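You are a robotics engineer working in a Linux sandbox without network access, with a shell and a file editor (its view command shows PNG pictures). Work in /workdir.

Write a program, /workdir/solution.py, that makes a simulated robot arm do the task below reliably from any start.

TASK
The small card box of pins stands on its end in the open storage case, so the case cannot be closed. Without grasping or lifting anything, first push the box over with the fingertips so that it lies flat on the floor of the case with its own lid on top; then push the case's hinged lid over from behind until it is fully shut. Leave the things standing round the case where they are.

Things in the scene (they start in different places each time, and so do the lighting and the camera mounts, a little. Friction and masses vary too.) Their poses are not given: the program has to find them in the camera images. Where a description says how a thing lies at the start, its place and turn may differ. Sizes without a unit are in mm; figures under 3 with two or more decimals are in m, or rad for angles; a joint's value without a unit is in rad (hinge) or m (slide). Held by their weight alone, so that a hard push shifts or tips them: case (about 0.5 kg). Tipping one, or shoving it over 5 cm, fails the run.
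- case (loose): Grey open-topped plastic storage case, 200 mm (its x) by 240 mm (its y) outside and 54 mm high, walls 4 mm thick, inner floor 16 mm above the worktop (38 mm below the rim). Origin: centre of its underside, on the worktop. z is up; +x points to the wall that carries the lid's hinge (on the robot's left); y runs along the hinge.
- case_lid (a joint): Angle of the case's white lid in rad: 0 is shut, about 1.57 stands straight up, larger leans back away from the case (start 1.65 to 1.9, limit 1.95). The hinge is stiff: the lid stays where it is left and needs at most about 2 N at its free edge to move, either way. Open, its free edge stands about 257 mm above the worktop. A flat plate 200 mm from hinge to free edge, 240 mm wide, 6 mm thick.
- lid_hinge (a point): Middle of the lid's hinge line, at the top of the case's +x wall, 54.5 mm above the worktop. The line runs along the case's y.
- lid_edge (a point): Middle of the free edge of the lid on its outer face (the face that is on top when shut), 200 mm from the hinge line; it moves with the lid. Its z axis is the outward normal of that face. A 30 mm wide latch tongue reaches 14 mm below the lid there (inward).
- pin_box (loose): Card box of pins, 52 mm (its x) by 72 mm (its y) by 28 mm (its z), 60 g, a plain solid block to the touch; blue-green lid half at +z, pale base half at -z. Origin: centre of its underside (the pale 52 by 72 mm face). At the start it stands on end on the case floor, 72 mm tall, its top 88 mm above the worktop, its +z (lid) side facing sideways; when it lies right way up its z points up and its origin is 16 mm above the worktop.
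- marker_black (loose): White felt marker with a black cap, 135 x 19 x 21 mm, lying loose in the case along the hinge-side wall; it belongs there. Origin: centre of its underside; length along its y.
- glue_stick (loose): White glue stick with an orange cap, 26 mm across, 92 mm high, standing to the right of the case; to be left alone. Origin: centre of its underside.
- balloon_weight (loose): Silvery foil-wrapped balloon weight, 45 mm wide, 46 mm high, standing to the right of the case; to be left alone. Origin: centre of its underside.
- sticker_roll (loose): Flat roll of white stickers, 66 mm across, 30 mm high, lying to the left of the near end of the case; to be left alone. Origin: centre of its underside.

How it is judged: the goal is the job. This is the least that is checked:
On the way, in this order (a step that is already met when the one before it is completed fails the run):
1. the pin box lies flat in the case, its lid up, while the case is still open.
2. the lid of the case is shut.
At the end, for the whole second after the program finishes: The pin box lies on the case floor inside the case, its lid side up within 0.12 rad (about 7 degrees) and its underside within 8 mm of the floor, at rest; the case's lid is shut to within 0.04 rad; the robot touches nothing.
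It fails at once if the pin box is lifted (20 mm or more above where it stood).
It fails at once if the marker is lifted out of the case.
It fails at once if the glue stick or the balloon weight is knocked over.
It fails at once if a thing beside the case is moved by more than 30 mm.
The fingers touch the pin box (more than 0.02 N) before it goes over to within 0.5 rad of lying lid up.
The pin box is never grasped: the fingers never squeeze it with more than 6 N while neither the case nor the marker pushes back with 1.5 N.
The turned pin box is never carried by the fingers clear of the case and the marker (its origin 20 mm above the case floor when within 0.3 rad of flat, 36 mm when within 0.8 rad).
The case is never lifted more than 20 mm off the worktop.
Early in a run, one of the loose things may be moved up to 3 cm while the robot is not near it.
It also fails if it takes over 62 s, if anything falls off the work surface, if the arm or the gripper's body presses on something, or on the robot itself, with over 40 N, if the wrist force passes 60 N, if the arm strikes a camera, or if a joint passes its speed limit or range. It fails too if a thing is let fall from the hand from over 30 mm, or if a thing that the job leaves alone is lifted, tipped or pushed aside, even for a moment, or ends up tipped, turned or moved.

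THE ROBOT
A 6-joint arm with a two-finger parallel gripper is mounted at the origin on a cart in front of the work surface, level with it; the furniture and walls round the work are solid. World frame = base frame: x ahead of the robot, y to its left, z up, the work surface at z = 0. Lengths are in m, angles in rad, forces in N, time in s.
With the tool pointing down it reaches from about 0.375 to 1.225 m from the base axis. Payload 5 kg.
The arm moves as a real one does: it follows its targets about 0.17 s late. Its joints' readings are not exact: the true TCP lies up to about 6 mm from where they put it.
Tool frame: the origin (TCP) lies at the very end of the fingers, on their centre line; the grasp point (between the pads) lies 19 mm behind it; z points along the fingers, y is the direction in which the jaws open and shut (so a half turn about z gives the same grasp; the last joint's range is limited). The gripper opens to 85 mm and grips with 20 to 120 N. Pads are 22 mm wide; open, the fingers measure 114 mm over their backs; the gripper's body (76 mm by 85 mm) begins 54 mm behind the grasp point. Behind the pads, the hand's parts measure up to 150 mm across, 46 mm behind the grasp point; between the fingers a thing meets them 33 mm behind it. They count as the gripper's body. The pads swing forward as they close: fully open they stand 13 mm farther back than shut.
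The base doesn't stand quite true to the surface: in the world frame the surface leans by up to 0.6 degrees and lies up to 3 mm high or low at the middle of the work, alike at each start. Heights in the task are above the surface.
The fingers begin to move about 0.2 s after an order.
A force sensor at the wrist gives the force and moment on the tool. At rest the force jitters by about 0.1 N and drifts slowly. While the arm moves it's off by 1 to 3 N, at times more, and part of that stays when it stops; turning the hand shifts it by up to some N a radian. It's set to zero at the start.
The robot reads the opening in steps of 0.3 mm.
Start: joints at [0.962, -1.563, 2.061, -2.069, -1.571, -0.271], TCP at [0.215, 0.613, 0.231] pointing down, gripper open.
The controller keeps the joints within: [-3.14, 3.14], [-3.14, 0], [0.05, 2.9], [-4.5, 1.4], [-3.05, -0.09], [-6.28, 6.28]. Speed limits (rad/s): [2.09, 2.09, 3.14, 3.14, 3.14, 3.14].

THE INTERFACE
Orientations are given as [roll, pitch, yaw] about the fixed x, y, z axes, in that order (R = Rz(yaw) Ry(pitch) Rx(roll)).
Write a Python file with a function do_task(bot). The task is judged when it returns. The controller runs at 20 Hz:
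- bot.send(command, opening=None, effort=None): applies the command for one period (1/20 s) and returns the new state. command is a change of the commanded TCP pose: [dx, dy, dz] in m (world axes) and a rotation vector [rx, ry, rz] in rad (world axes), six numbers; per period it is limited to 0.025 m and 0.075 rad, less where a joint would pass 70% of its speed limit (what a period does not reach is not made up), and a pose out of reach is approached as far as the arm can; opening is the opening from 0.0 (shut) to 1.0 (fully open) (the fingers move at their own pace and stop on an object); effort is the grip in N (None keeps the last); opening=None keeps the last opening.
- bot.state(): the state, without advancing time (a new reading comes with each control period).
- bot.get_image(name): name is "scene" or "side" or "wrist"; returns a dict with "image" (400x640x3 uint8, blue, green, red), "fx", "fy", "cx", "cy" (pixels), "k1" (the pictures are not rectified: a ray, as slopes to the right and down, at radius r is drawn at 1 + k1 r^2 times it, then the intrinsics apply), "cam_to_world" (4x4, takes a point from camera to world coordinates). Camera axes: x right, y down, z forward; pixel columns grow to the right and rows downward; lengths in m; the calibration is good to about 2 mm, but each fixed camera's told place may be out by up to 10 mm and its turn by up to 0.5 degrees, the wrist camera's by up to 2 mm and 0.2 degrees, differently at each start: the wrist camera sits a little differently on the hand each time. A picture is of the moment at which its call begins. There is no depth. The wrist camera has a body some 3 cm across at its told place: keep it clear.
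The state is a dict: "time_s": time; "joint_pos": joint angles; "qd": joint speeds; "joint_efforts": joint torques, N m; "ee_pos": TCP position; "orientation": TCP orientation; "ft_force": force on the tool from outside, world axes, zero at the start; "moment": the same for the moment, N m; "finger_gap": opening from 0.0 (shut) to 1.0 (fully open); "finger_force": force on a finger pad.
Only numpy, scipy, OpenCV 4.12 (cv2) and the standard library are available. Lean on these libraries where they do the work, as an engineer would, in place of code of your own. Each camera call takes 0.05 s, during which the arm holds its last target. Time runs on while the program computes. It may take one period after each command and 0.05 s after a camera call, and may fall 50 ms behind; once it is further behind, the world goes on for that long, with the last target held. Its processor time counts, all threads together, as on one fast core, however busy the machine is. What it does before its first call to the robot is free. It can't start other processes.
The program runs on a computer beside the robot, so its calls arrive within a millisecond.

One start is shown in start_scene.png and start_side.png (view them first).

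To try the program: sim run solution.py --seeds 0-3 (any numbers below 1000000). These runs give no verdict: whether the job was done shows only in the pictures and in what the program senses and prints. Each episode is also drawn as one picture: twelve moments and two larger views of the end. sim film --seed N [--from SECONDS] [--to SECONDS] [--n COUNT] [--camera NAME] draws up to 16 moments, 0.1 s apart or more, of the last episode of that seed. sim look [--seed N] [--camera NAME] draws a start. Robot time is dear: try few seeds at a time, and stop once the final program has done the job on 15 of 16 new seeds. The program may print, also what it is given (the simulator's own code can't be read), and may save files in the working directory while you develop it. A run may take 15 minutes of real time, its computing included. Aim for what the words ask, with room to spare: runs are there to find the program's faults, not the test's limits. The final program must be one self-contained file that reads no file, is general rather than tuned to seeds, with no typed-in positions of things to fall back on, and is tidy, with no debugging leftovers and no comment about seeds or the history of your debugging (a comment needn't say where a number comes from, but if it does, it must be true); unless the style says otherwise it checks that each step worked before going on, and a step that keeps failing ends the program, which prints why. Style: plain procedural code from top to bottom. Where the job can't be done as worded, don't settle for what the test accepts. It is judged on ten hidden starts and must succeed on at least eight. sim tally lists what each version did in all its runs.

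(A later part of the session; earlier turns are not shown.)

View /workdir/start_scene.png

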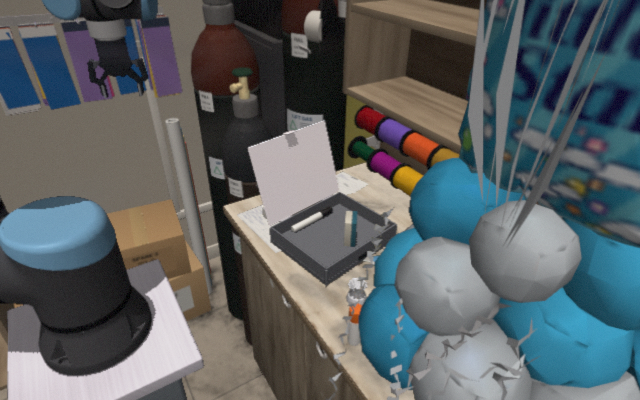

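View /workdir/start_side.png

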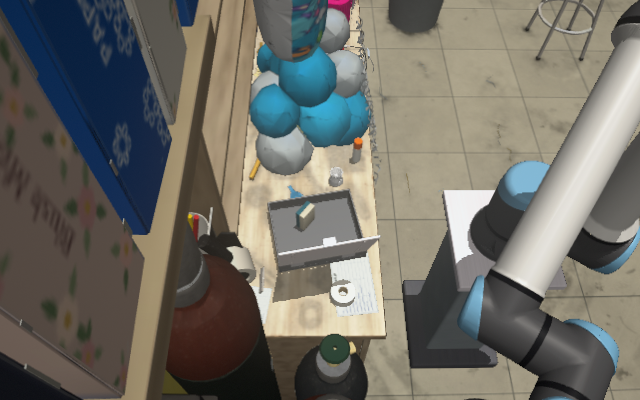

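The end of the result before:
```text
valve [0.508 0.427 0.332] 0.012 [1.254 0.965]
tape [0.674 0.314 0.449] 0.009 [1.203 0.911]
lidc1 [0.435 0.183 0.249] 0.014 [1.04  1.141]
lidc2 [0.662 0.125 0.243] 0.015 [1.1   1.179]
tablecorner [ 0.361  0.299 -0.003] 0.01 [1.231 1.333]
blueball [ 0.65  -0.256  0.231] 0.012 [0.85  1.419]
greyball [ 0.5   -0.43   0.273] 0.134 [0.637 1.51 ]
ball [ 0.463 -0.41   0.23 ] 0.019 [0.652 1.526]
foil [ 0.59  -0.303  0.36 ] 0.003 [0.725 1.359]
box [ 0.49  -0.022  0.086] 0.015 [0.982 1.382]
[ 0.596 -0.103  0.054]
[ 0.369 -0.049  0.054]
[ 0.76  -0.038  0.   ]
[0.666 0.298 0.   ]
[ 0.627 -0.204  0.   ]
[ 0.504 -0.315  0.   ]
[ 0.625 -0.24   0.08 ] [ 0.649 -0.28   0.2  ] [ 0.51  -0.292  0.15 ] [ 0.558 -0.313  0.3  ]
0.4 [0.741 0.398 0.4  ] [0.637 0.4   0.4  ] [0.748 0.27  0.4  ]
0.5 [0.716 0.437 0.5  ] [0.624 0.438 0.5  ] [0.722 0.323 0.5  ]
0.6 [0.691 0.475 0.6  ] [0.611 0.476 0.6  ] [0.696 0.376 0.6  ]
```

```bash
cd /workdir; cat > p1.py <<'E'
import numpy as np, cv2, pickle
from scipy.spatial.transform import Rotation as Rot
def move(bot,pos,yaw,speed=0.25):
    s=bot.state()
    d=np.r_[np.array(pos)-s['ee_pos'],(Rot.from_euler('xyz',[np.pi,0,yaw])*Rot.from_euler('xyz',s['orientation']).inv()).as_rotvec()]
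    n=int(20*max(np.linalg.norm(d[:3])/speed,np.linalg.norm(d[3:])/0.85,0.4))+1
    for f in np.diff((1-np.cos(np.linspace(0,np.pi,n+1)))/2): bot.send(d*f)
    for _ in range(8): bot.send(np.zeros(6))
    print(bot.state()['time_s'],bot.state()['ee_pos']-pos,bot.state()['ft_force'])
def do_task(bot):
    np.set_printoptions(precision=4,suppress=True)
    L=[]
    def snap(): L.append({n:bot.get_image(n) for n in ("scene","side","wrist")})
    snap()
    move(bot,[0.30,0.42,0.34],0); snap()
    move(bot,[0.52,0.07,0.33],-np.pi/2); snap()
    pickle.dump(L,open('d/p1_%d.pkl'%int(abs(L[0]['scene']['cam_to_world'][0][3])*1e6),'wb'))
    print(int(abs(L[0]['scene']['cam_to_world'][0][3])*1e6))
E
sim run p1.py --seeds 0-5
```

```text
seed 0: ran (5.9 s)
  peaks (forces smoothed over 0.04 s; joint_speed as a share of its limit): {'wrist_N': 0.85, 'joint_speed': 0.35}
  printed:
    2.05 [-0.      0.0001 -0.    ] [ 1.7916 -1.4182 -0.2613]
    4.45 [-0.      0.0001  0.    ] [-0.0507 -3.6371 -0.3629]
    56892
seed 1: ran (5.9 s)
  peaks (forces smoothed over 0.04 s; joint_speed as a share of its limit): {'wrist_N': 0.84, 'joint_speed': 0.35}
  printed:
    2.05 [-0.      0.0001 -0.    ] [-1.466   0.2201  0.1431]
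    4.45 [-0.0001  0.0001 -0.    ] [-2.0682  1.9267 -0.0437]
    74788
seed 2: ran (5.9 s)
  peaks (forces smoothed over 0.04 s; joint_speed as a share of its limit): {'wrist_N': 0.84, 'joint_speed': 0.35}
  printed:
    2.05 [-0.      0.0001  0.    ] [-0.3054 -0.3506  0.0293]
    4.45 [-0.0001  0.0001  0.    ] [-0.6358  0.4232  0.1617]
    50966
seed 3: ran (5.9 s)
  peaks (forces smoothed over 0.04 s; joint_speed as a share of its limit): {'wrist_N': 0.84, 'joint_speed': 0.35}
  printed:
    2.05 [-0.      0.0001  0.    ] [-0.0243 -0.4813 -0.2797]
    4.45 [-0.      0.0001  0.    ] [-0.7807 -0.7486 -0.0279]
    61841
seed 4: ran (5.9 s)
  peaks (forces smoothed over 0.04 s; joint_speed as a share of its limit): {'wrist_N': 0.85, 'joint_speed': 0.35}
  printed:
    2.05 [ 0.      0.0001 -0.    ] [0.0799 1.4424 0.1006]
    4.45 [-0.      0.0001  0.    ] [ 1.4481  1.3099 -0.0339]
    67970
seed 5: ran (5.9 s)
  peaks (forces smoothed over 0.04 s; joint_speed as a share of its limit): {'wrist_N': 0.84, 'joint_speed': 0.35}
  printed:
    2.05 [-0.      0.0001 -0.    ] [ 1.0408 -0.2875 -0.0073]
    4.45 [-0.0001  0.0001  0.    ] [ 0.9488 -1.1163  0.2284]
    65702
seed 0 drawn, picture: /workdir/pics/film_7_0.png
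seed 1 drawn, picture: /workdir/pics/film_7_1.png
seed 2 drawn, picture: /workdir/pics/film_7_2.png
seed 3 drawn, picture: /workdir/pics/film_7_3.png
seed 4 drawn, picture: /workdir/pics/film_7_4.png
seed 5 drawn, picture: /workdir/pics/film_7_5.png
6 run
```

```bash
cd /workdir; i=0; for k in 56892 74788 50966 61841 67970 65702; do mv d/p1_$k.pkl d/s$i.pkl; i=$((i+1)); done; python3 -c "
import cv2,numpy as np,pickle
D=[pickle.load(open(f'd/s{i}.pkl','rb')) for i in range(6)]
I=[d[2]['wrist']['image'] for d in D]
cv2.imwrite('d/m.png',np.vstack([np.hstack(I[k:k+2]) for k in (0,2,4)]))
cv2.imwrite('d/m2.png',np.vstack([np.hstack([cv2.resize(d[k]['scene']['image'][90:310,200:420],None,fx=1.4,fy=1.4) for d in D]) for k in range(3)]))
"
```

View /workdir/d/m.png

View /workdir/d/m2.png

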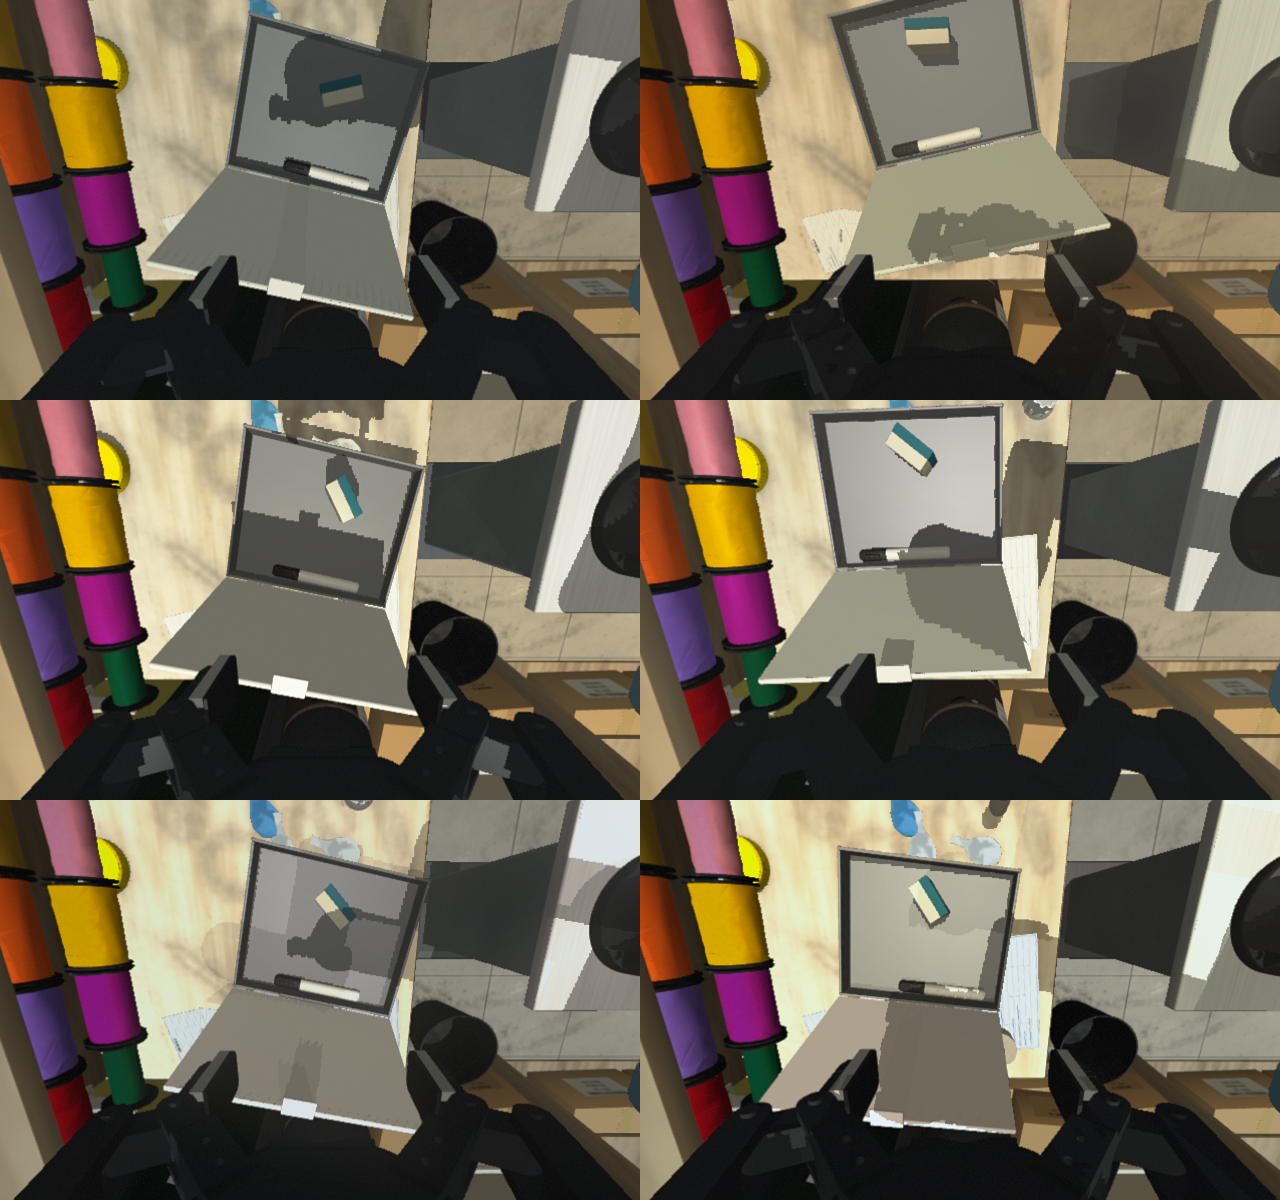

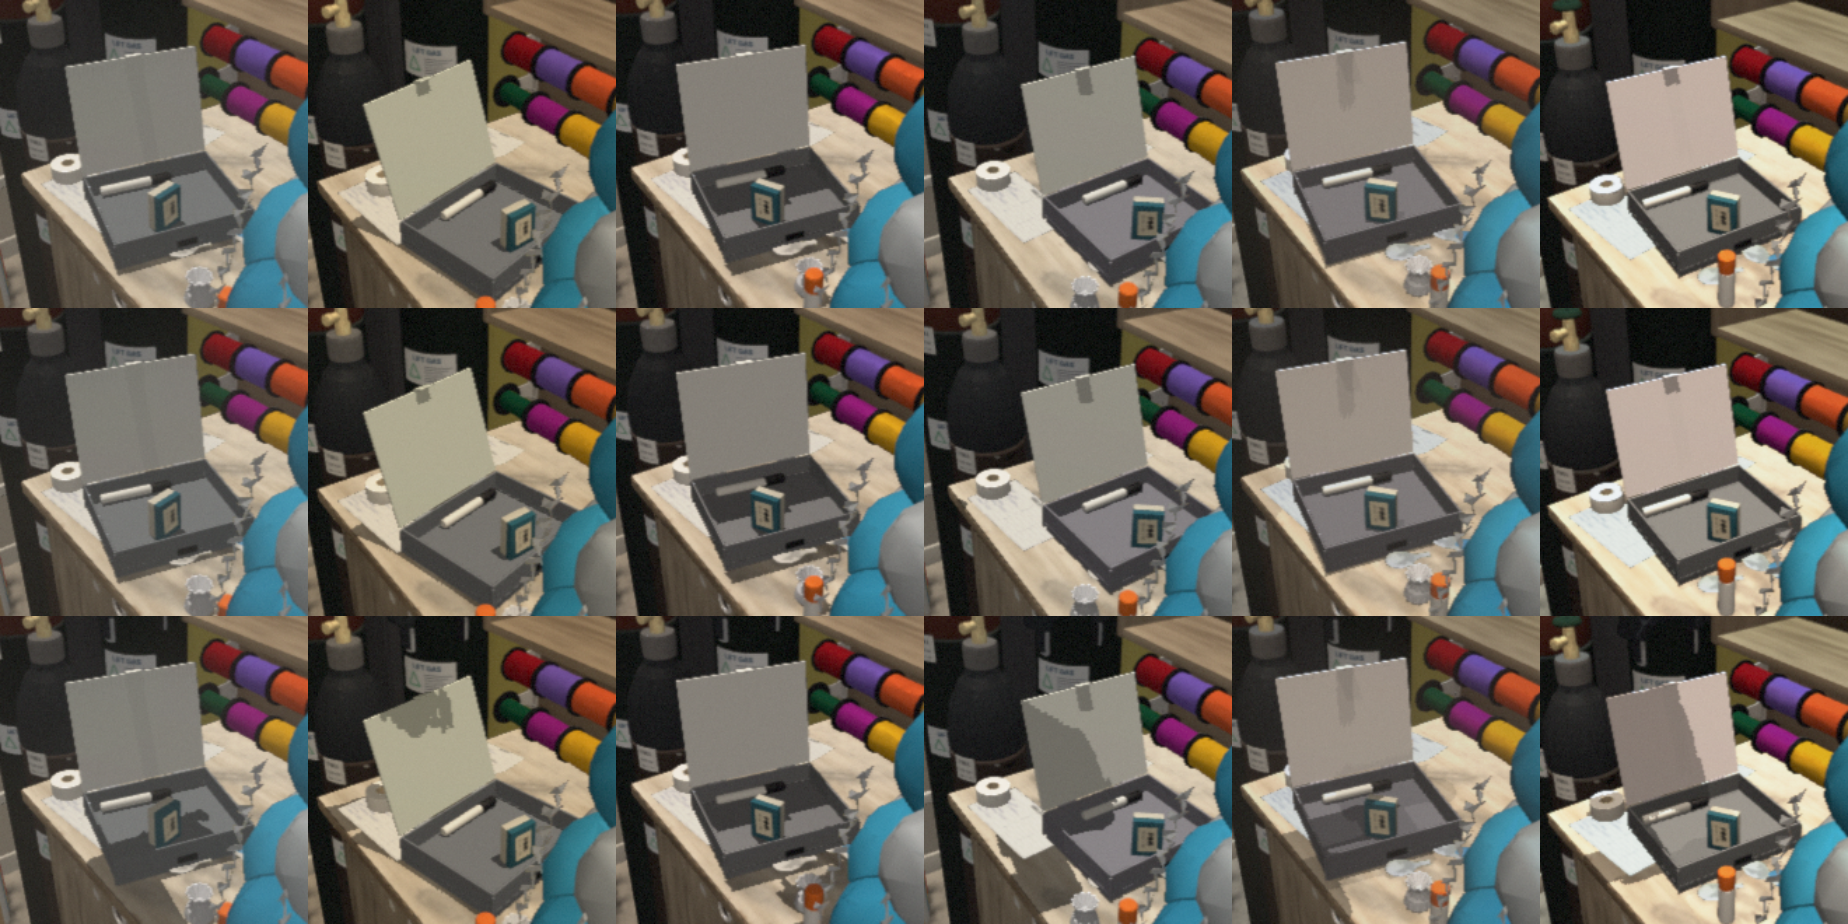

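```bash
cd /workdir; cat > solution.py <<'E'
"""Push the pin box over inside the storage case, then push the case's lid shut.

A case pose is (x, y, yaw, lid angle).
A box pose is (x, y, heading, tilt): x, y is the middle of the edge it tips about, heading is
the way it has to fall, and tilt is pi/2 when it stands on end and 0 when it lies lid up.
"""
import itertools

import cv2
import numpy as np
from scipy.ndimage import map_coordinates
from scipy.optimize import minimize
from scipy.spatial.transform import Rotation

CASE_HALF_X, CASE_HALF_Y = 0.100, 0.120
RIM_Z, FLOOR_Z, HINGE_Z = 0.054, 0.016, 0.0545
LID_LENGTH, LID_THICKNESS = 0.200, 0.006
BOX_LENGTH, BOX_WIDTH, BOX_THICKNESS = 0.072, 0.052, 0.028
LABEL_LENGTH, LABEL_WIDTH = 0.048, 0.034
BOX_LID_DEPTH = 0.013
UPRIGHT = np.pi / 2
UP = np.array([0.0, 0.0, 1.0])


# ---------------------------------------------------------------- geometry

def direction(yaw):
    return np.array([np.cos(yaw), np.sin(yaw), 0.0])


def grid(*axes):
    return np.stack(np.meshgrid(*axes, indexing="ij"), axis=-1).reshape(-1, len(axes))


def to_world(poses, x, y, z):
    """Points given in the frames of N poses (x, y, yaw, ...) as world points, N x P x 3."""
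    c, s = np.cos(poses[:, 2:3]), np.sin(poses[:, 2:3])
    return np.stack(np.broadcast_arrays(poses[:, 0:1] + c * x - s * y,
                                        poses[:, 1:2] + s * x + c * y, z), axis=-1)


def case_point(case, x, y, z):
    return to_world(case[None], x, y, z)[0, 0]


def box_points(boxes, local):
    """World points for rows of (along the length, across the width, up from the underside)."""
    along, across, up = np.atleast_2d(local).T
    c, s = np.cos(boxes[:, 3:4]), np.sin(boxes[:, 3:4])
    return to_world(boxes, c * along - s * up, across, FLOOR_Z + s * along + c * up)


# ---------------------------------------------------------------- vision

def project(view, points):
    pose = view["cam_to_world"]
    local = (points - pose[:3, 3]) @ pose[:3, :3]
    slopes = local[..., :2] / np.maximum(local[..., 2:], 1e-3)
    slopes = slopes * (1 + view["k1"] * (slopes[..., :1] ** 2 + slopes[..., 1:] ** 2))
    return slopes * [view["fx"], view["fy"]] + [view["cx"], view["cy"]]


def sample(picture, pixels):
    return map_coordinates(picture, [pixels[..., 1], pixels[..., 0]], order=1)


def edge_field(view, blur):
    """Edge direction (as a doubled angle) times a strength that levels off, per pixel."""
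    picture = cv2.GaussianBlur(np.log(view["image"].astype(np.float32) + 20), (0, 0), 0.8)
    gx = cv2.Sobel(picture, cv2.CV_32F, 1, 0, scale=1 / 8)
    gy = cv2.Sobel(picture, cv2.CV_32F, 0, 1, scale=1 / 8)
    mean = np.full((1, 3), 1 / 3)
    xx, yy, xy = (cv2.transform(g, mean) for g in (gx * gx, gy * gy, gx * gy))
    strength = np.sqrt(xx + yy) + 1e-6
    scale = 1 / (strength * (strength + 0.05))
    return [cv2.GaussianBlur(part * scale, (0, 0), blur) for part in (xx - yy, 2 * xy)]


def edge_score(view, field, corners, edges, count):
    """How well the lines between pairs of corners lie along edges of the picture, up to 1."""
    pixels = project(view, corners)
    start = pixels[:, edges[:, 0], None]
    run = pixels[:, edges[:, 1], None] - start
    spots = start + run * np.linspace(0.06, 0.94, count)[:, None]
    angle = 2 * np.arctan2(run[..., 1], run[..., 0])
    match = sample(field[0], spots) * np.cos(angle) + sample(field[1], spots) * np.sin(angle)
    return match.mean(axis=(1, 2))


def refine(score, pose, steps):
    """Climb from a pose to the nearest peak of a score; returns the pose and its score."""
    simplex = np.vstack([pose, pose + np.diag(steps)])
    best = minimize(lambda p: -score(p[None])[0], pose, method="Nelder-Mead",
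                    options={"initial_simplex": simplex, "xatol": 1e-3, "fatol": 1e-3, "maxfev": 200})
    return best.x, -best.fun


def fit_case(views, candidates, blurs):
    """The case pose whose rim and lid outline best match the views, and its score."""
    edges = np.array([[0, 1], [2, 3], [4, 5], [0, 2], [1, 3], [2, 4], [3, 5]])
    on_lid = LID_LENGTH * np.array([0, 0, 0, 0, 1, 1])
    x = CASE_HALF_X * np.array([-1, -1, 1, 1, 1, 1])
    y = CASE_HALF_Y * np.array([-1, 1, -1, 1, -1, 1])

    def score(cases, count=24):
        lid = cases[:, 3:4]
        corners = to_world(cases, x - on_lid * np.cos(lid), y, HINGE_Z + on_lid * np.sin(lid))
        return np.mean([edge_score(view, field, corners, edges, count)
                        for view, field in zip(views, fields)], axis=0)

    for blur in blurs:
        fields = [edge_field(view, blur) for view in views]
        leaders = candidates[np.argsort(-score(candidates, 6))[:4]]
        case, quality = max((refine(score, pose, [0.005, 0.005, 0.03, 0.04]) for pose in leaders),
                            key=lambda fit: fit[1])
        candidates = case[None]
    return case, quality


def box_lid_mask(view, case):
    """The largest blue-green patch in the case, as a picture of zeros and ones."""
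    blue, green, red = cv2.split(cv2.GaussianBlur(view["image"].astype(np.float32), (0, 0), 0.6))
    coloured = (np.minimum(blue, green) > 1.35 * red + 4) & (blue < 1.3 * green + 3)
    room = grid([-CASE_HALF_X + 0.005, CASE_HALF_X - 0.005],
                [-CASE_HALF_Y + 0.005, CASE_HALF_Y - 0.005], [FLOOR_Z, RIM_Z + 0.015])
    outline = cv2.convexHull(project(view, to_world(case[None], *room.T)[0]).astype(np.int32))
    inside = cv2.fillConvexPoly(np.zeros(coloured.shape, np.uint8), outline, 1)
    count, labels, stats, _ = cv2.connectedComponentsWithStats(inside & coloured)
    if count < 2:
        return np.zeros(coloured.shape, np.float32)
    return (labels == 1 + np.argmax(stats[1:, cv2.CC_STAT_AREA])).astype(np.float32)


def box_lid_patches():
    """Small patches covering the box's blue-green card: centres, and normals scaled by area."""
    def middles(low, high, count):
        return low + (high - low) * (np.arange(count) + 0.5) / count

    along = middles(0, BOX_LENGTH, 18)
    across = middles(-BOX_WIDTH / 2, BOX_WIDTH / 2, 12)
    up = middles(BOX_THICKNESS - BOX_LID_DEPTH, BOX_THICKNESS, 4)
    cell = np.array([along[1] - along[0], across[1] - across[0], up[1] - up[0]])
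    top = grid(along, across, [BOX_THICKNESS])
    top = top[(abs(top[:, 0] - BOX_LENGTH / 2) > LABEL_LENGTH / 2) | (abs(top[:, 1]) > LABEL_WIDTH / 2)]
    faces = [(top, [0, 0, 1]),
             (grid([0], across, up), [-1, 0, 0]), (grid([BOX_LENGTH], across, up), [1, 0, 0]),
             (grid(along, [-BOX_WIDTH / 2], up), [0, -1, 0]), (grid(along, [BOX_WIDTH / 2], up), [0, 1, 0])]
    normals = [np.tile(normal * cell.prod() / cell, (len(points), 1)) for points, normal in faces]
    return np.vstack([points for points, _ in faces]), np.vstack(normals)


def fit_box(views, case):
    """The box pose that best explains the views, and its overlap (0 to 1) with their blue-green."""
    masks = [cv2.GaussianBlur(box_lid_mask(view, case), (0, 0), 1.0) for view in views]
    seen = [mask.sum() for mask in masks]
    if min(seen) < 50:
        return None, 0.0
    fields = [edge_field(view, 1.0) for view in views]
    centres, normals = box_lid_patches()
    corners = grid([0, BOX_LENGTH], [-BOX_WIDTH / 2, BOX_WIDTH / 2], [0, BOX_THICKNESS])
    end_edges = np.array([[4, 5], [5, 7], [7, 6], [6, 4]])
    top_edges = np.array([[1, 3], [3, 7], [7, 5], [5, 1]])

    def overlap(boxes):
        points = box_points(boxes, centres)
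        facing = box_points(boxes, centres + normals) - points
        total = 0
        for view, mask, area in zip(views, masks, seen):
            rays = points - view["cam_to_world"][:3, 3]
            depth = rays @ view["cam_to_world"][:3, 2]
            size = np.maximum(-np.einsum("npk,npk->np", rays, facing), 0) * view["fx"] * view["fy"] / depth ** 3
            total += 2 * (size * sample(mask, project(view, points))).sum(axis=1) / (size.sum(axis=1) + area)
        return total / len(views)

    def score(boxes):
        points = box_points(boxes, corners)
        return overlap(boxes) + np.mean([edge_score(view, field, points, edges, 10)
                                         for view, field in zip(views, fields)], axis=0)

    view, moments = views[0], cv2.moments(masks[0])
    eye = view["cam_to_world"][:3, 3]
    ray = view["cam_to_world"][:3, :3] @ [(moments["m10"] / moments["m00"] - view["cx"]) / view["fx"],
                                          (moments["m01"] / moments["m00"] - view["cy"]) / view["fy"], 1]
    shifts = np.linspace(-0.008, 0.008, 3)
    fits = []
    for tilts, edges, middle in (([UPRIGHT], end_edges, [BOX_LENGTH, 0, BOX_THICKNESS - BOX_LID_DEPTH / 2]),
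                                 ([0.0, 0.5], top_edges, [BOX_LENGTH / 2, 0, BOX_THICKNESS])):
        candidates = grid([0.0], [0.0], np.arange(0, 2 * np.pi, np.pi / 12), tilts)
        spots = box_points(candidates, middle)[:, 0]
        candidates[:, :2] = (eye + ray * (spots[:, 2:] - eye[2]) / ray[2] - spots)[:, :2]
        candidates = (candidates[:, None] + grid(shifts, shifts, [0], [0])).reshape(-1, 4)
        ranked = candidates[np.argsort(-score(candidates))]
        turned = ranked[np.cos(ranked[:, 2] - ranked[0, 2]) < -0.5]
        fits += [refine(score, pose, [0.003, 0.003, 0.1, 0.08]) for pose in (ranked[0], turned[0])]
    box = max(fits, key=lambda fit: fit[1])[0]
    print("   fits", [(f[0], round(f[1], 2)) for f in fits])  # DBG
    return box, overlap(box[None])[0]
E
cat > t2.py <<'E'
import pickle,time
from solution import *
np.set_printoptions(precision=3,suppress=True,linewidth=200)
def draw(v,case,box):
    im=cv2.resize(v['image'],None,fx=2,fy=2,interpolation=cv2.INTER_CUBIC)
    on=.2*np.array([0,0,0,0,1,1]);x=.1*np.array([-1,-1,1,1,1,1]);y=.12*np.array([-1,1,-1,1,-1,1])
    P=project(v,to_world(case[None],x-on*np.cos(case[3]),y,HINGE_Z+on*np.sin(case[3]))[0])*2+.5
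    for a,b in [[0, 1], [2, 3], [4, 5], [0, 2], [1, 3], [2, 4], [3, 5]]: cv2.line(im,tuple(P[a].round().astype(int)),tuple(P[b].round().astype(int)),(0,0,255))
    if box is not None:
        P=project(v,box_points(box[None],grid([0,.072],[-.026,.026],[0,.028]))[0])*2+.5
        for a,b in [[4,5],[5,7],[7,6],[6,4],[1,3],[3,7],[5,1]]: cv2.line(im,tuple(P[a].round().astype(int)),tuple(P[b].round().astype(int)),(255,0,255))
    return im
if __name__=='__main__':
  I=[]
  for i in range(6):
    d=pickle.load(open(f'd/s{i}.pkl','rb'));t=time.process_time()
    c0,q0=fit_case([d[0]['scene'],d[0]['side']],grid(np.arange(.38,.72,.015),np.arange(-.2,.22,.015),np.pi/2+np.arange(-.6,.61,.1),[1.68,1.78,1.88]),[4,2]);t1=time.process_time()
    c,q=fit_case([d[2]['wrist']],c0+grid(*[np.linspace(-.04,.04,11)]*2,[-.1,-.05,0,.05,.1],[-.06,0,.06]),[3,1]);t2=time.process_time()
    b,qb=fit_box([d[2]['wrist']],c);t3=time.process_time()
    print(i,c0,round(q0,2),c,round(q,2),b,round(qb,2),np.diff([t,t1,t2,t3]))
    I.append(draw(d[2]['wrist'],c,b)[:700,250:950])
  cv2.imwrite('d/m.png',np.vstack([np.hstack(I[:3]),np.hstack(I[3:])]))
E
python3 t2.py
```

View /workdir/d/m.png

```text
Traceback (most recent call last):
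  File "/workdir/t2.py", line 19, in <module>
    b,qb=fit_box([d[2]['wrist']],c);t3=time.process_time()
         ~~~~~~~^^^^^^^^^^^^^^^^^^^
  File "/workdir/solution.py", line 159, in fit_box
    centres, normals = box_lid_patches()
                       ~~~~~~~~~~~~~~~^^
  File "/workdir/solution.py", line 148, in box_lid_patches
    normals = [np.tile(normal * cell.prod() / cell, (len(points), 1)) for points, normal in faces]
                       ~~~~~~~^~~~~~~~~~~~~
TypeError: can't multiply sequence by non-int of type 'numpy.float64'
```

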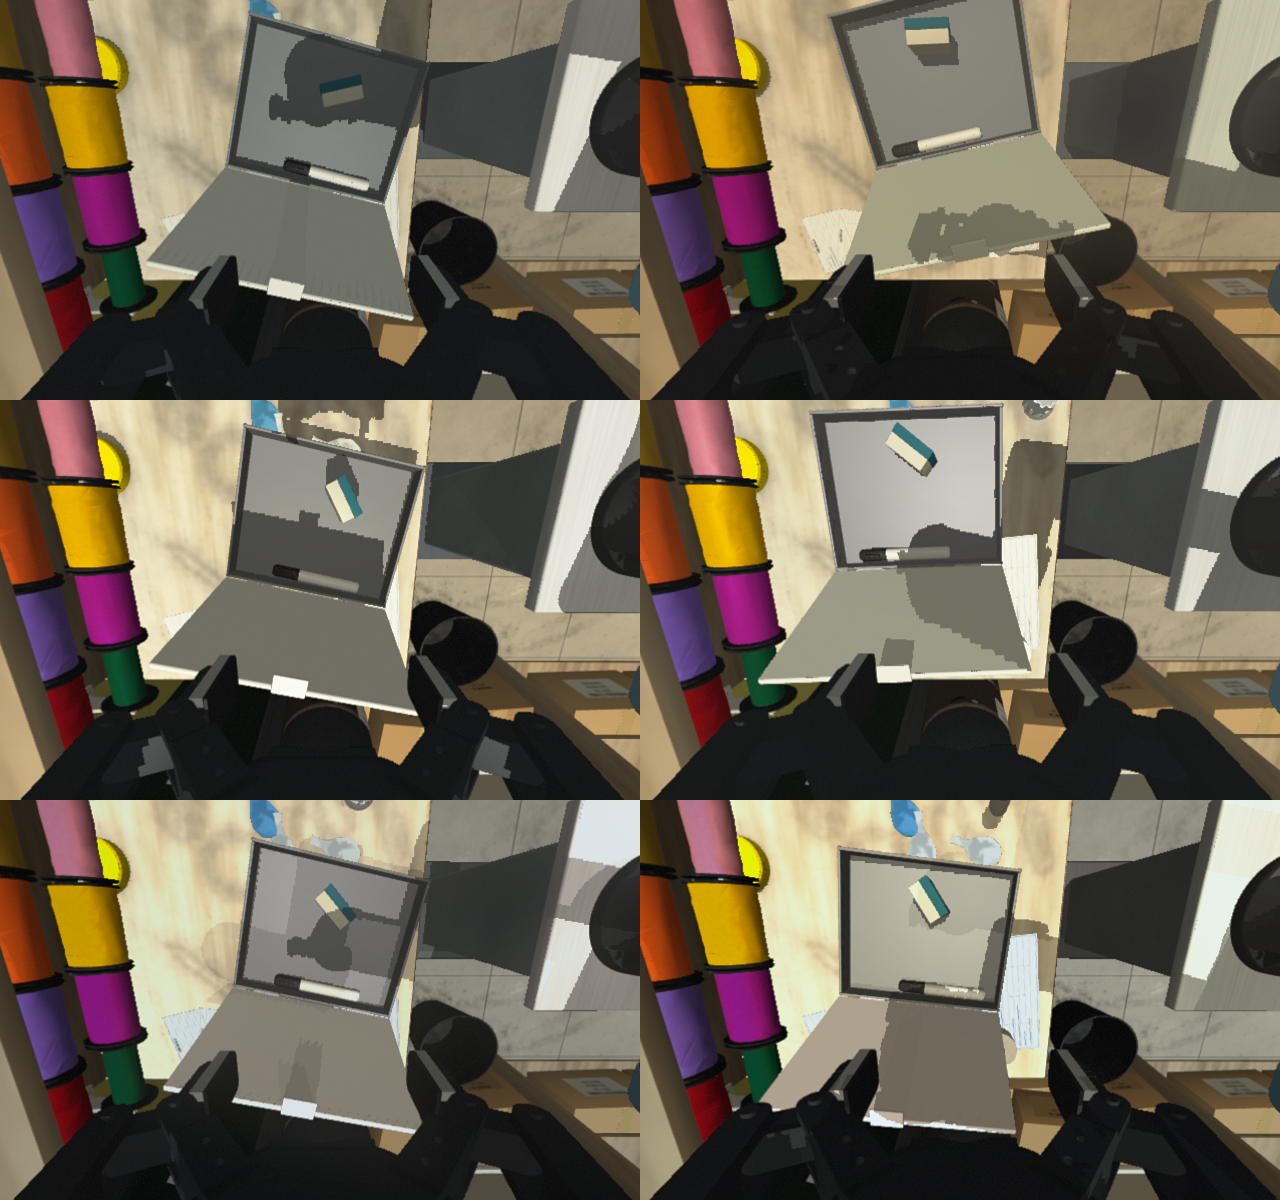

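```bash
cd /workdir; python3 - <<'E'
s=open('solution.py').read()
s=s.replace("normal * cell.prod() / cell","cell.prod() / cell * normal")
a=s.index("def refine");b=s.index("def fit_case")
s=s[:a]+'''def refine(score, pose, steps):
    """Climb to the nearest peak of a score, varying the first len(steps) values of a pose."""
    free = len(steps)
    basis = np.diag(steps) @ np.eye(free, len(pose))
    best = minimize(lambda p: -score((pose + p @ basis)[None])[0], np.zeros(free), method="Nelder-Mead",
                    options={"initial_simplex": np.eye(free + 1, free), "xatol": 0.05, "fatol": 0.002})
    return pose + best.x @ basis, -best.fun


'''+s[b:]
s=s.replace('''    for tilts, edges, middle in (([UPRIGHT], end_edges, [BOX_LENGTH, 0, BOX_THICKNESS - BOX_LID_DEPTH / 2]),
                                 ([0.0, 0.5], top_edges, [BOX_LENGTH / 2, 0, BOX_THICKNESS])):
''','''    standing = [UPRIGHT], end_edges, [BOX_LENGTH, 0, BOX_THICKNESS - BOX_LID_DEPTH / 2], [0.003, 0.003, 0.1]
    lying = [0.0, 0.5], top_edges, [BOX_LENGTH / 2, 0, BOX_THICKNESS], [0.003, 0.003, 0.1, 0.15]
    for tilts, edges, middle, steps in (standing, lying):
''').replace("pose, [0.003, 0.003, 0.1, 0.08])","pose, steps)")
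open('solution.py','w').write(s)
E
python3 t2.py
```

View /workdir/d/m.png

```text
   fits [(array([ 0.501, -0.059,  5.113,  1.571]), np.float64(0.65)), (array([ 0.486, -0.021,  1.739,  1.571]), np.float64(0.66)), (array([ 0.499, -0.086,  2.185, -0.215]), np.float64(0.15)), (array([ 0.459, -0.019,  5.171,  0.132]), np.float64(0.14))]
0 [ 0.357 -0.074  1.552  1.655] 0.12 [ 0.392 -0.029  1.49   1.617] 0.11 [ 0.486 -0.021  1.739  1.571] 0.64 [0.393 0.061 0.123]
1 [ 0.711 -0.073  2.107  1.488] 0.13 [ 0.748 -0.031  1.947  1.584] 0.12 None 0.0 [0.356 0.062 0.005]
2 [0.691 0.086 1.325 1.979] 0.1 [0.743 0.054 1.417 1.841] 0.1 None 0.0 [0.348 0.069 0.004]
3 [0.708 0.071 1.526 1.864] 0.12 [0.736 0.035 1.62  1.874] 0.1 None 0.0 [0.352 0.074 0.003]
   fits [(array([ 0.612, -0.1  , -0.032,  1.571]), np.float64(0.78)), (array([ 0.568, -0.094,  2.837,  1.571]), np.float64(0.62)), (array([ 0.591, -0.103,  2.715,  1.139]), np.float64(0.74)), (array([ 0.609, -0.109,  4.523,  1.092]), np.float64(0.62))]
4 [ 0.52  -0.115  1.373  1.841] 0.12 [ 0.55  -0.142  1.446  1.685] 0.1 [ 0.612 -0.1   -0.032  1.571] 0.58 [0.343 0.066 0.184]
   fits [(array([ 0.562, -0.095,  2.587,  1.571]), np.float64(0.56)), (array([ 0.607, -0.108, -0.089,  1.571]), np.float64(0.47)), (array([ 0.637, -0.111,  3.656,  0.18 ]), np.float64(0.3)), (array([ 0.577, -0.149,  0.496, -0.173]), np.float64(0.3))]
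5 [ 0.573 -0.095  1.267  1.565] 0.11 [ 0.578 -0.114  1.357  1.552] 0.13 [ 0.562 -0.095  2.587  1.571] 0.5 [0.356 0.071 0.121]
```

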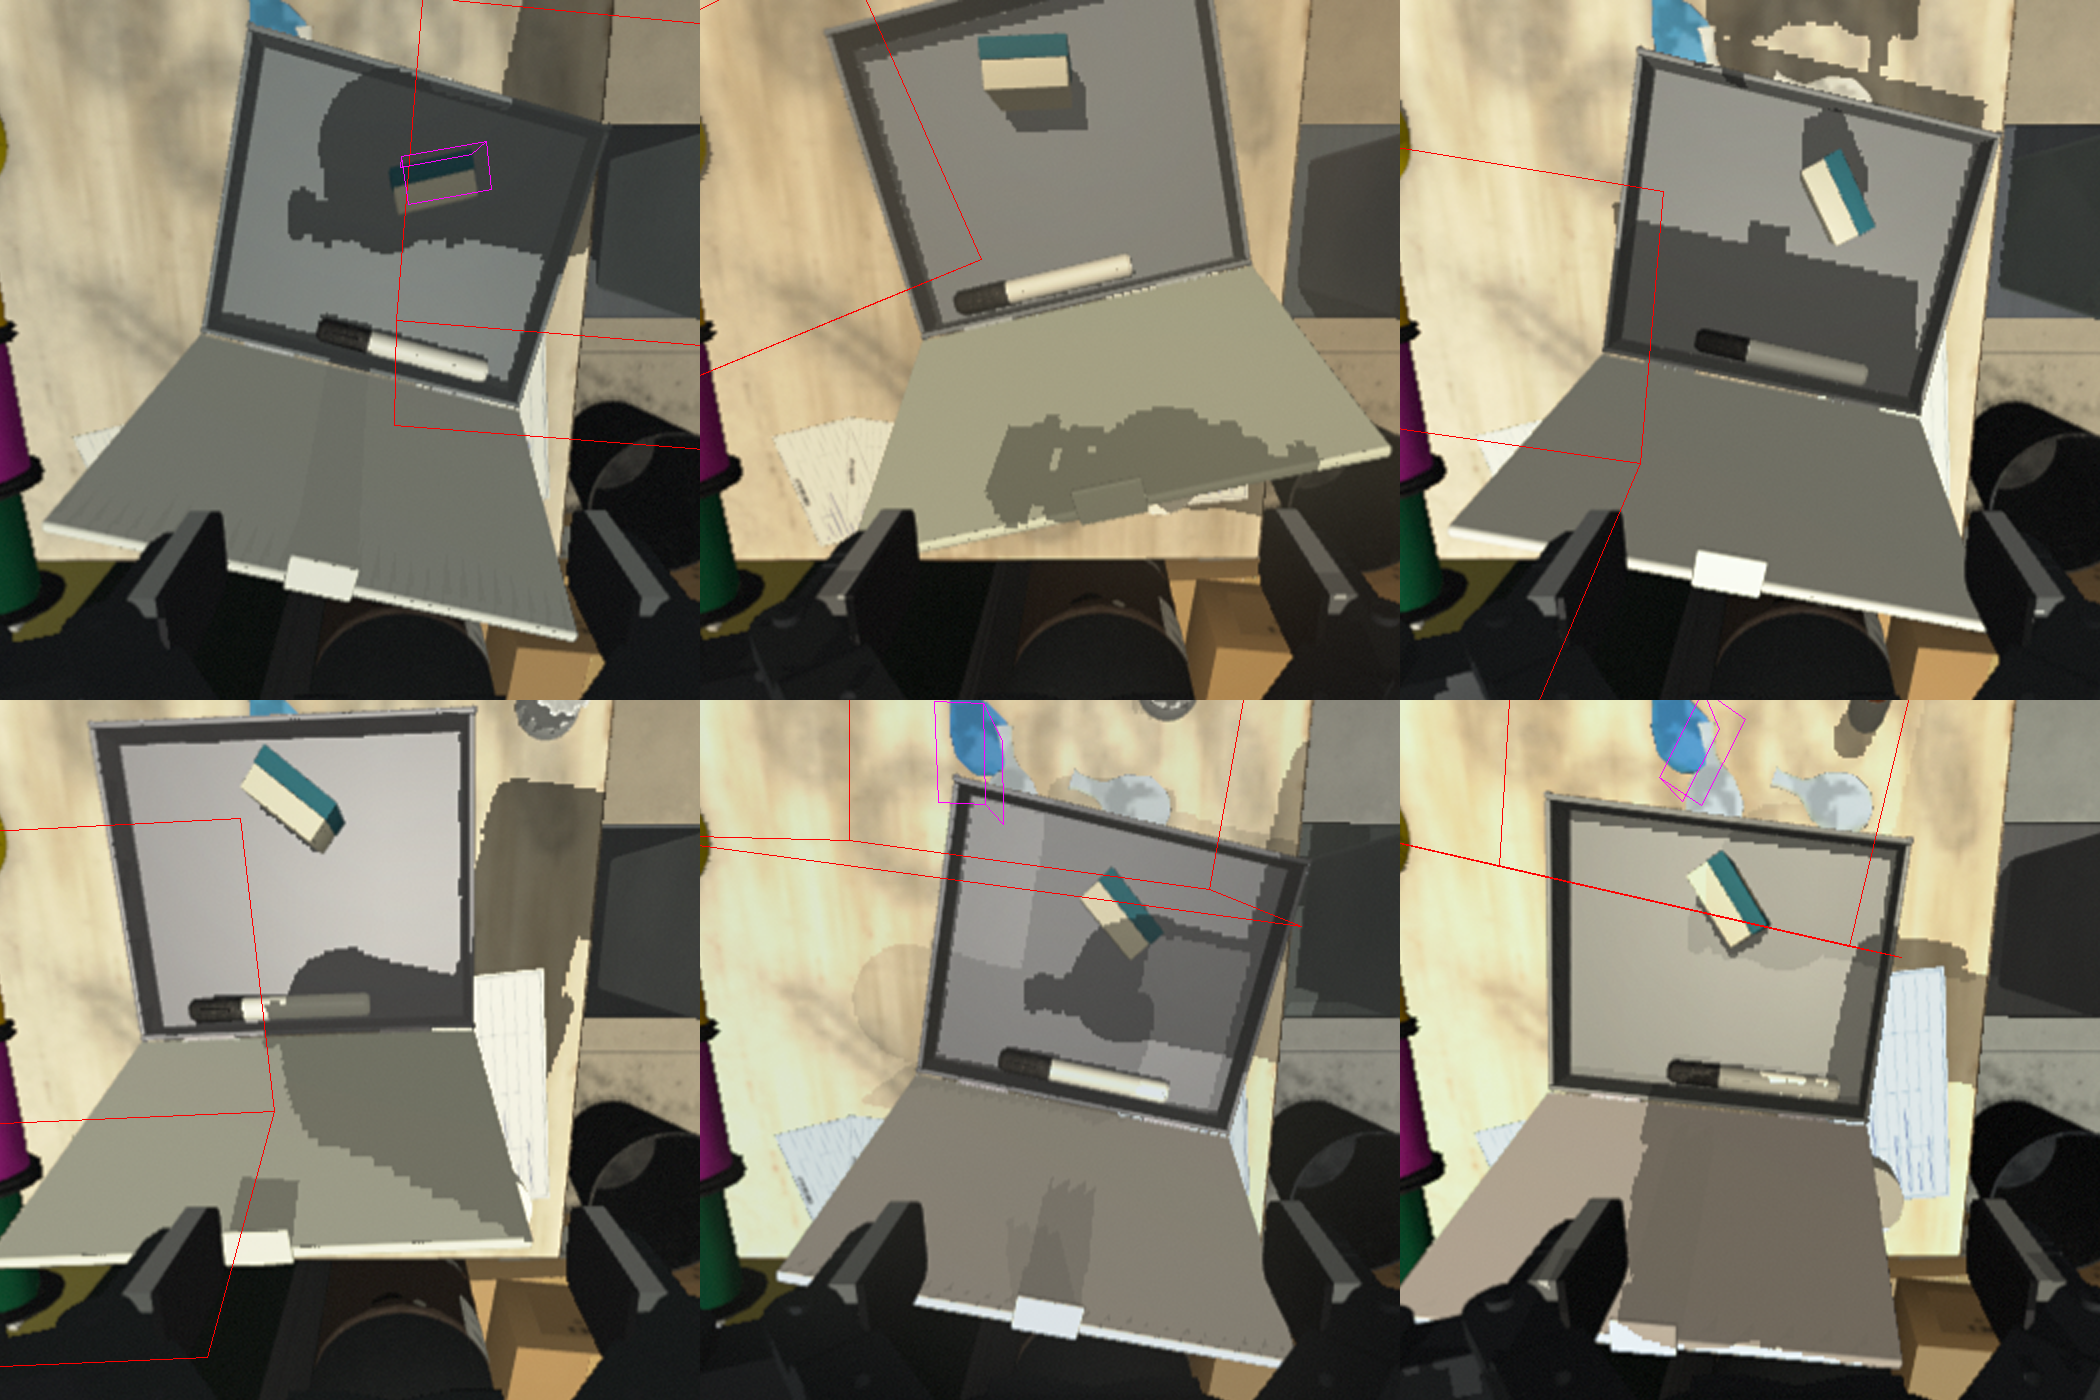

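```bash
cd /workdir; sed -i 's/(xx - yy, 2 \* xy)/(yy - xx, -2 * xy)/' solution.py; python3 t2.py; python3 -c "
import pickle
for i,P in [(0,[(340,84),(340,60),(340,97),(260,130)]),(1,[(285,23),(300,90)]),(2,[(352,97),(300,90),(300,140)]),(4,[(347,112),(335,95),(340,130)])]:
  im=pickle.load(open(f'd/s{i}.pkl','rb'))[2]['wrist']['image']
  for x,y in P: print(i,im[y-2:y+3,x-2:x+3].mean((0,1)),im[y-2:y+3,x-2:x+3].std((0,1)).round(1))
"
```

View /workdir/d/m.png

```text
   fits [(array([ 0.493, -0.017,  1.788,  1.571]), np.float64(1.39)), (array([ 0.503, -0.06 ,  4.933,  1.571]), np.float64(1.1)), (array([ 0.492, -0.029,  4.866,  0.406]), np.float64(0.33)), (array([ 0.502, -0.063,  1.788,  0.547]), np.float64(0.38))]
0 [0.509 0.013 1.283 1.827] 0.35 [0.519 0.001 1.331 1.806] 0.58 [ 0.493 -0.017  1.788  1.571] 0.88 [0.345 0.051 0.099]
   fits [(array([ 0.561, -0.082,  1.599,  1.571]), np.float64(1.39)), (array([ 0.563, -0.125,  4.763,  1.571]), np.float64(0.87)), (array([ 0.564, -0.111,  1.645,  0.822]), np.float64(0.53)), (array([ 0.562, -0.077,  4.751,  0.771]), np.float64(0.71))]
1 [ 0.542 -0.048  1.777  1.905] 0.42 [ 0.55  -0.051  1.795  1.927] 0.38 [ 0.561 -0.082  1.599  1.571] 0.83 [0.325 0.056 0.112]
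   fits [(array([ 0.505, -0.014,  0.469,  1.571]), np.float64(1.41)), (array([ 0.466, -0.034,  3.608,  1.571]), np.float64(1.05)), (array([ 0.472, -0.014,  4.511,  0.451]), np.float64(0.38)), (array([ 0.46 , -0.069,  1.529,  0.131]), np.float64(0.43))]
2 [0.518 0.032 1.362 1.737] 0.29 [0.523 0.011 1.363 1.757] 0.56 [ 0.505 -0.014  0.469  1.571] 0.89 [0.306 0.054 0.105]
   fits [(array([ 0.592, -0.068,  0.928,  1.571]), np.float64(1.37)), (array([ 0.566, -0.103,  4.072,  1.571]), np.float64(1.04)), (array([ 0.583, -0.107,  1.622,  0.469]), np.float64(0.41)), (array([ 0.582, -0.047,  4.777, -0.115]), np.float64(0.43))]
3 [ 0.578 -0.029  1.619  1.905] 0.39 [ 0.586 -0.027  1.611  1.861] 0.57 [ 0.592 -0.068  0.928  1.571] 0.87 [0.304 0.052 0.083]
   fits [(array([ 0.514, -0.002,  0.708,  1.571]), np.float64(1.32)), (array([ 0.48 , -0.03 ,  3.826,  1.571]), np.float64(1.04)), (array([ 0.49 , -0.016,  4.502,  0.557]), np.float64(0.37)), (array([ 0.46 , -0.047,  0.708,  0.117]), np.float64(0.31))]
4 [0.501 0.035 1.352 1.795] 0.44 [0.514 0.029 1.363 1.781] 0.56 [ 0.514 -0.002  0.708  1.571] 0.85 [0.323 0.054 0.117]
   fits [(array([ 0.574, -0.013,  0.549,  1.571]), np.float64(1.43)), (array([ 0.536, -0.035,  3.678,  1.571]), np.float64(1.18)), (array([ 0.564, -0.038,  2.17 ,  0.624]), np.float64(0.43)), (array([ 0.54 ,  0.007,  4.728, -0.388]), np.float64(0.42))]
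5 [0.564 0.032 1.452 1.846] 0.43 [0.573 0.03  1.462 1.805] 0.55 [ 0.574 -0.013  0.549  1.571] 0.87 [0.317 0.048 0.094]
0 [55.2  50.8  23.96] [0.9 0.8 1.4]
0 [64.08 65.04 61.64] [1.  1.1 1. ]
0 [ 86.12 100.52 102.52] [0.7 0.6 0.8]
0 [125.08 128.64 124.  ] [0.8 0.8 0.4]
1 [101.36 102.28  64.12] [0.7 0.8 0.7]
1 [124.   134.44 136.88] [0.7 0.7 0.8]
2 [120.96 114.36  55.08] [2.8 2.6 1.2]
2 [142.16 151.88 152.52] [0.7 0.7 0.9]
2 [72.12 76.04 76.64] [0.9 1.  0.6]
4 [68.28 65.88 41.36] [0.9 1.  1. ]
4 [110.76 105.68  57.52] [0.7 0.5 0.8]
4 [80.68 85.92 87.32] [ 6.9 12.6 14. ]
```

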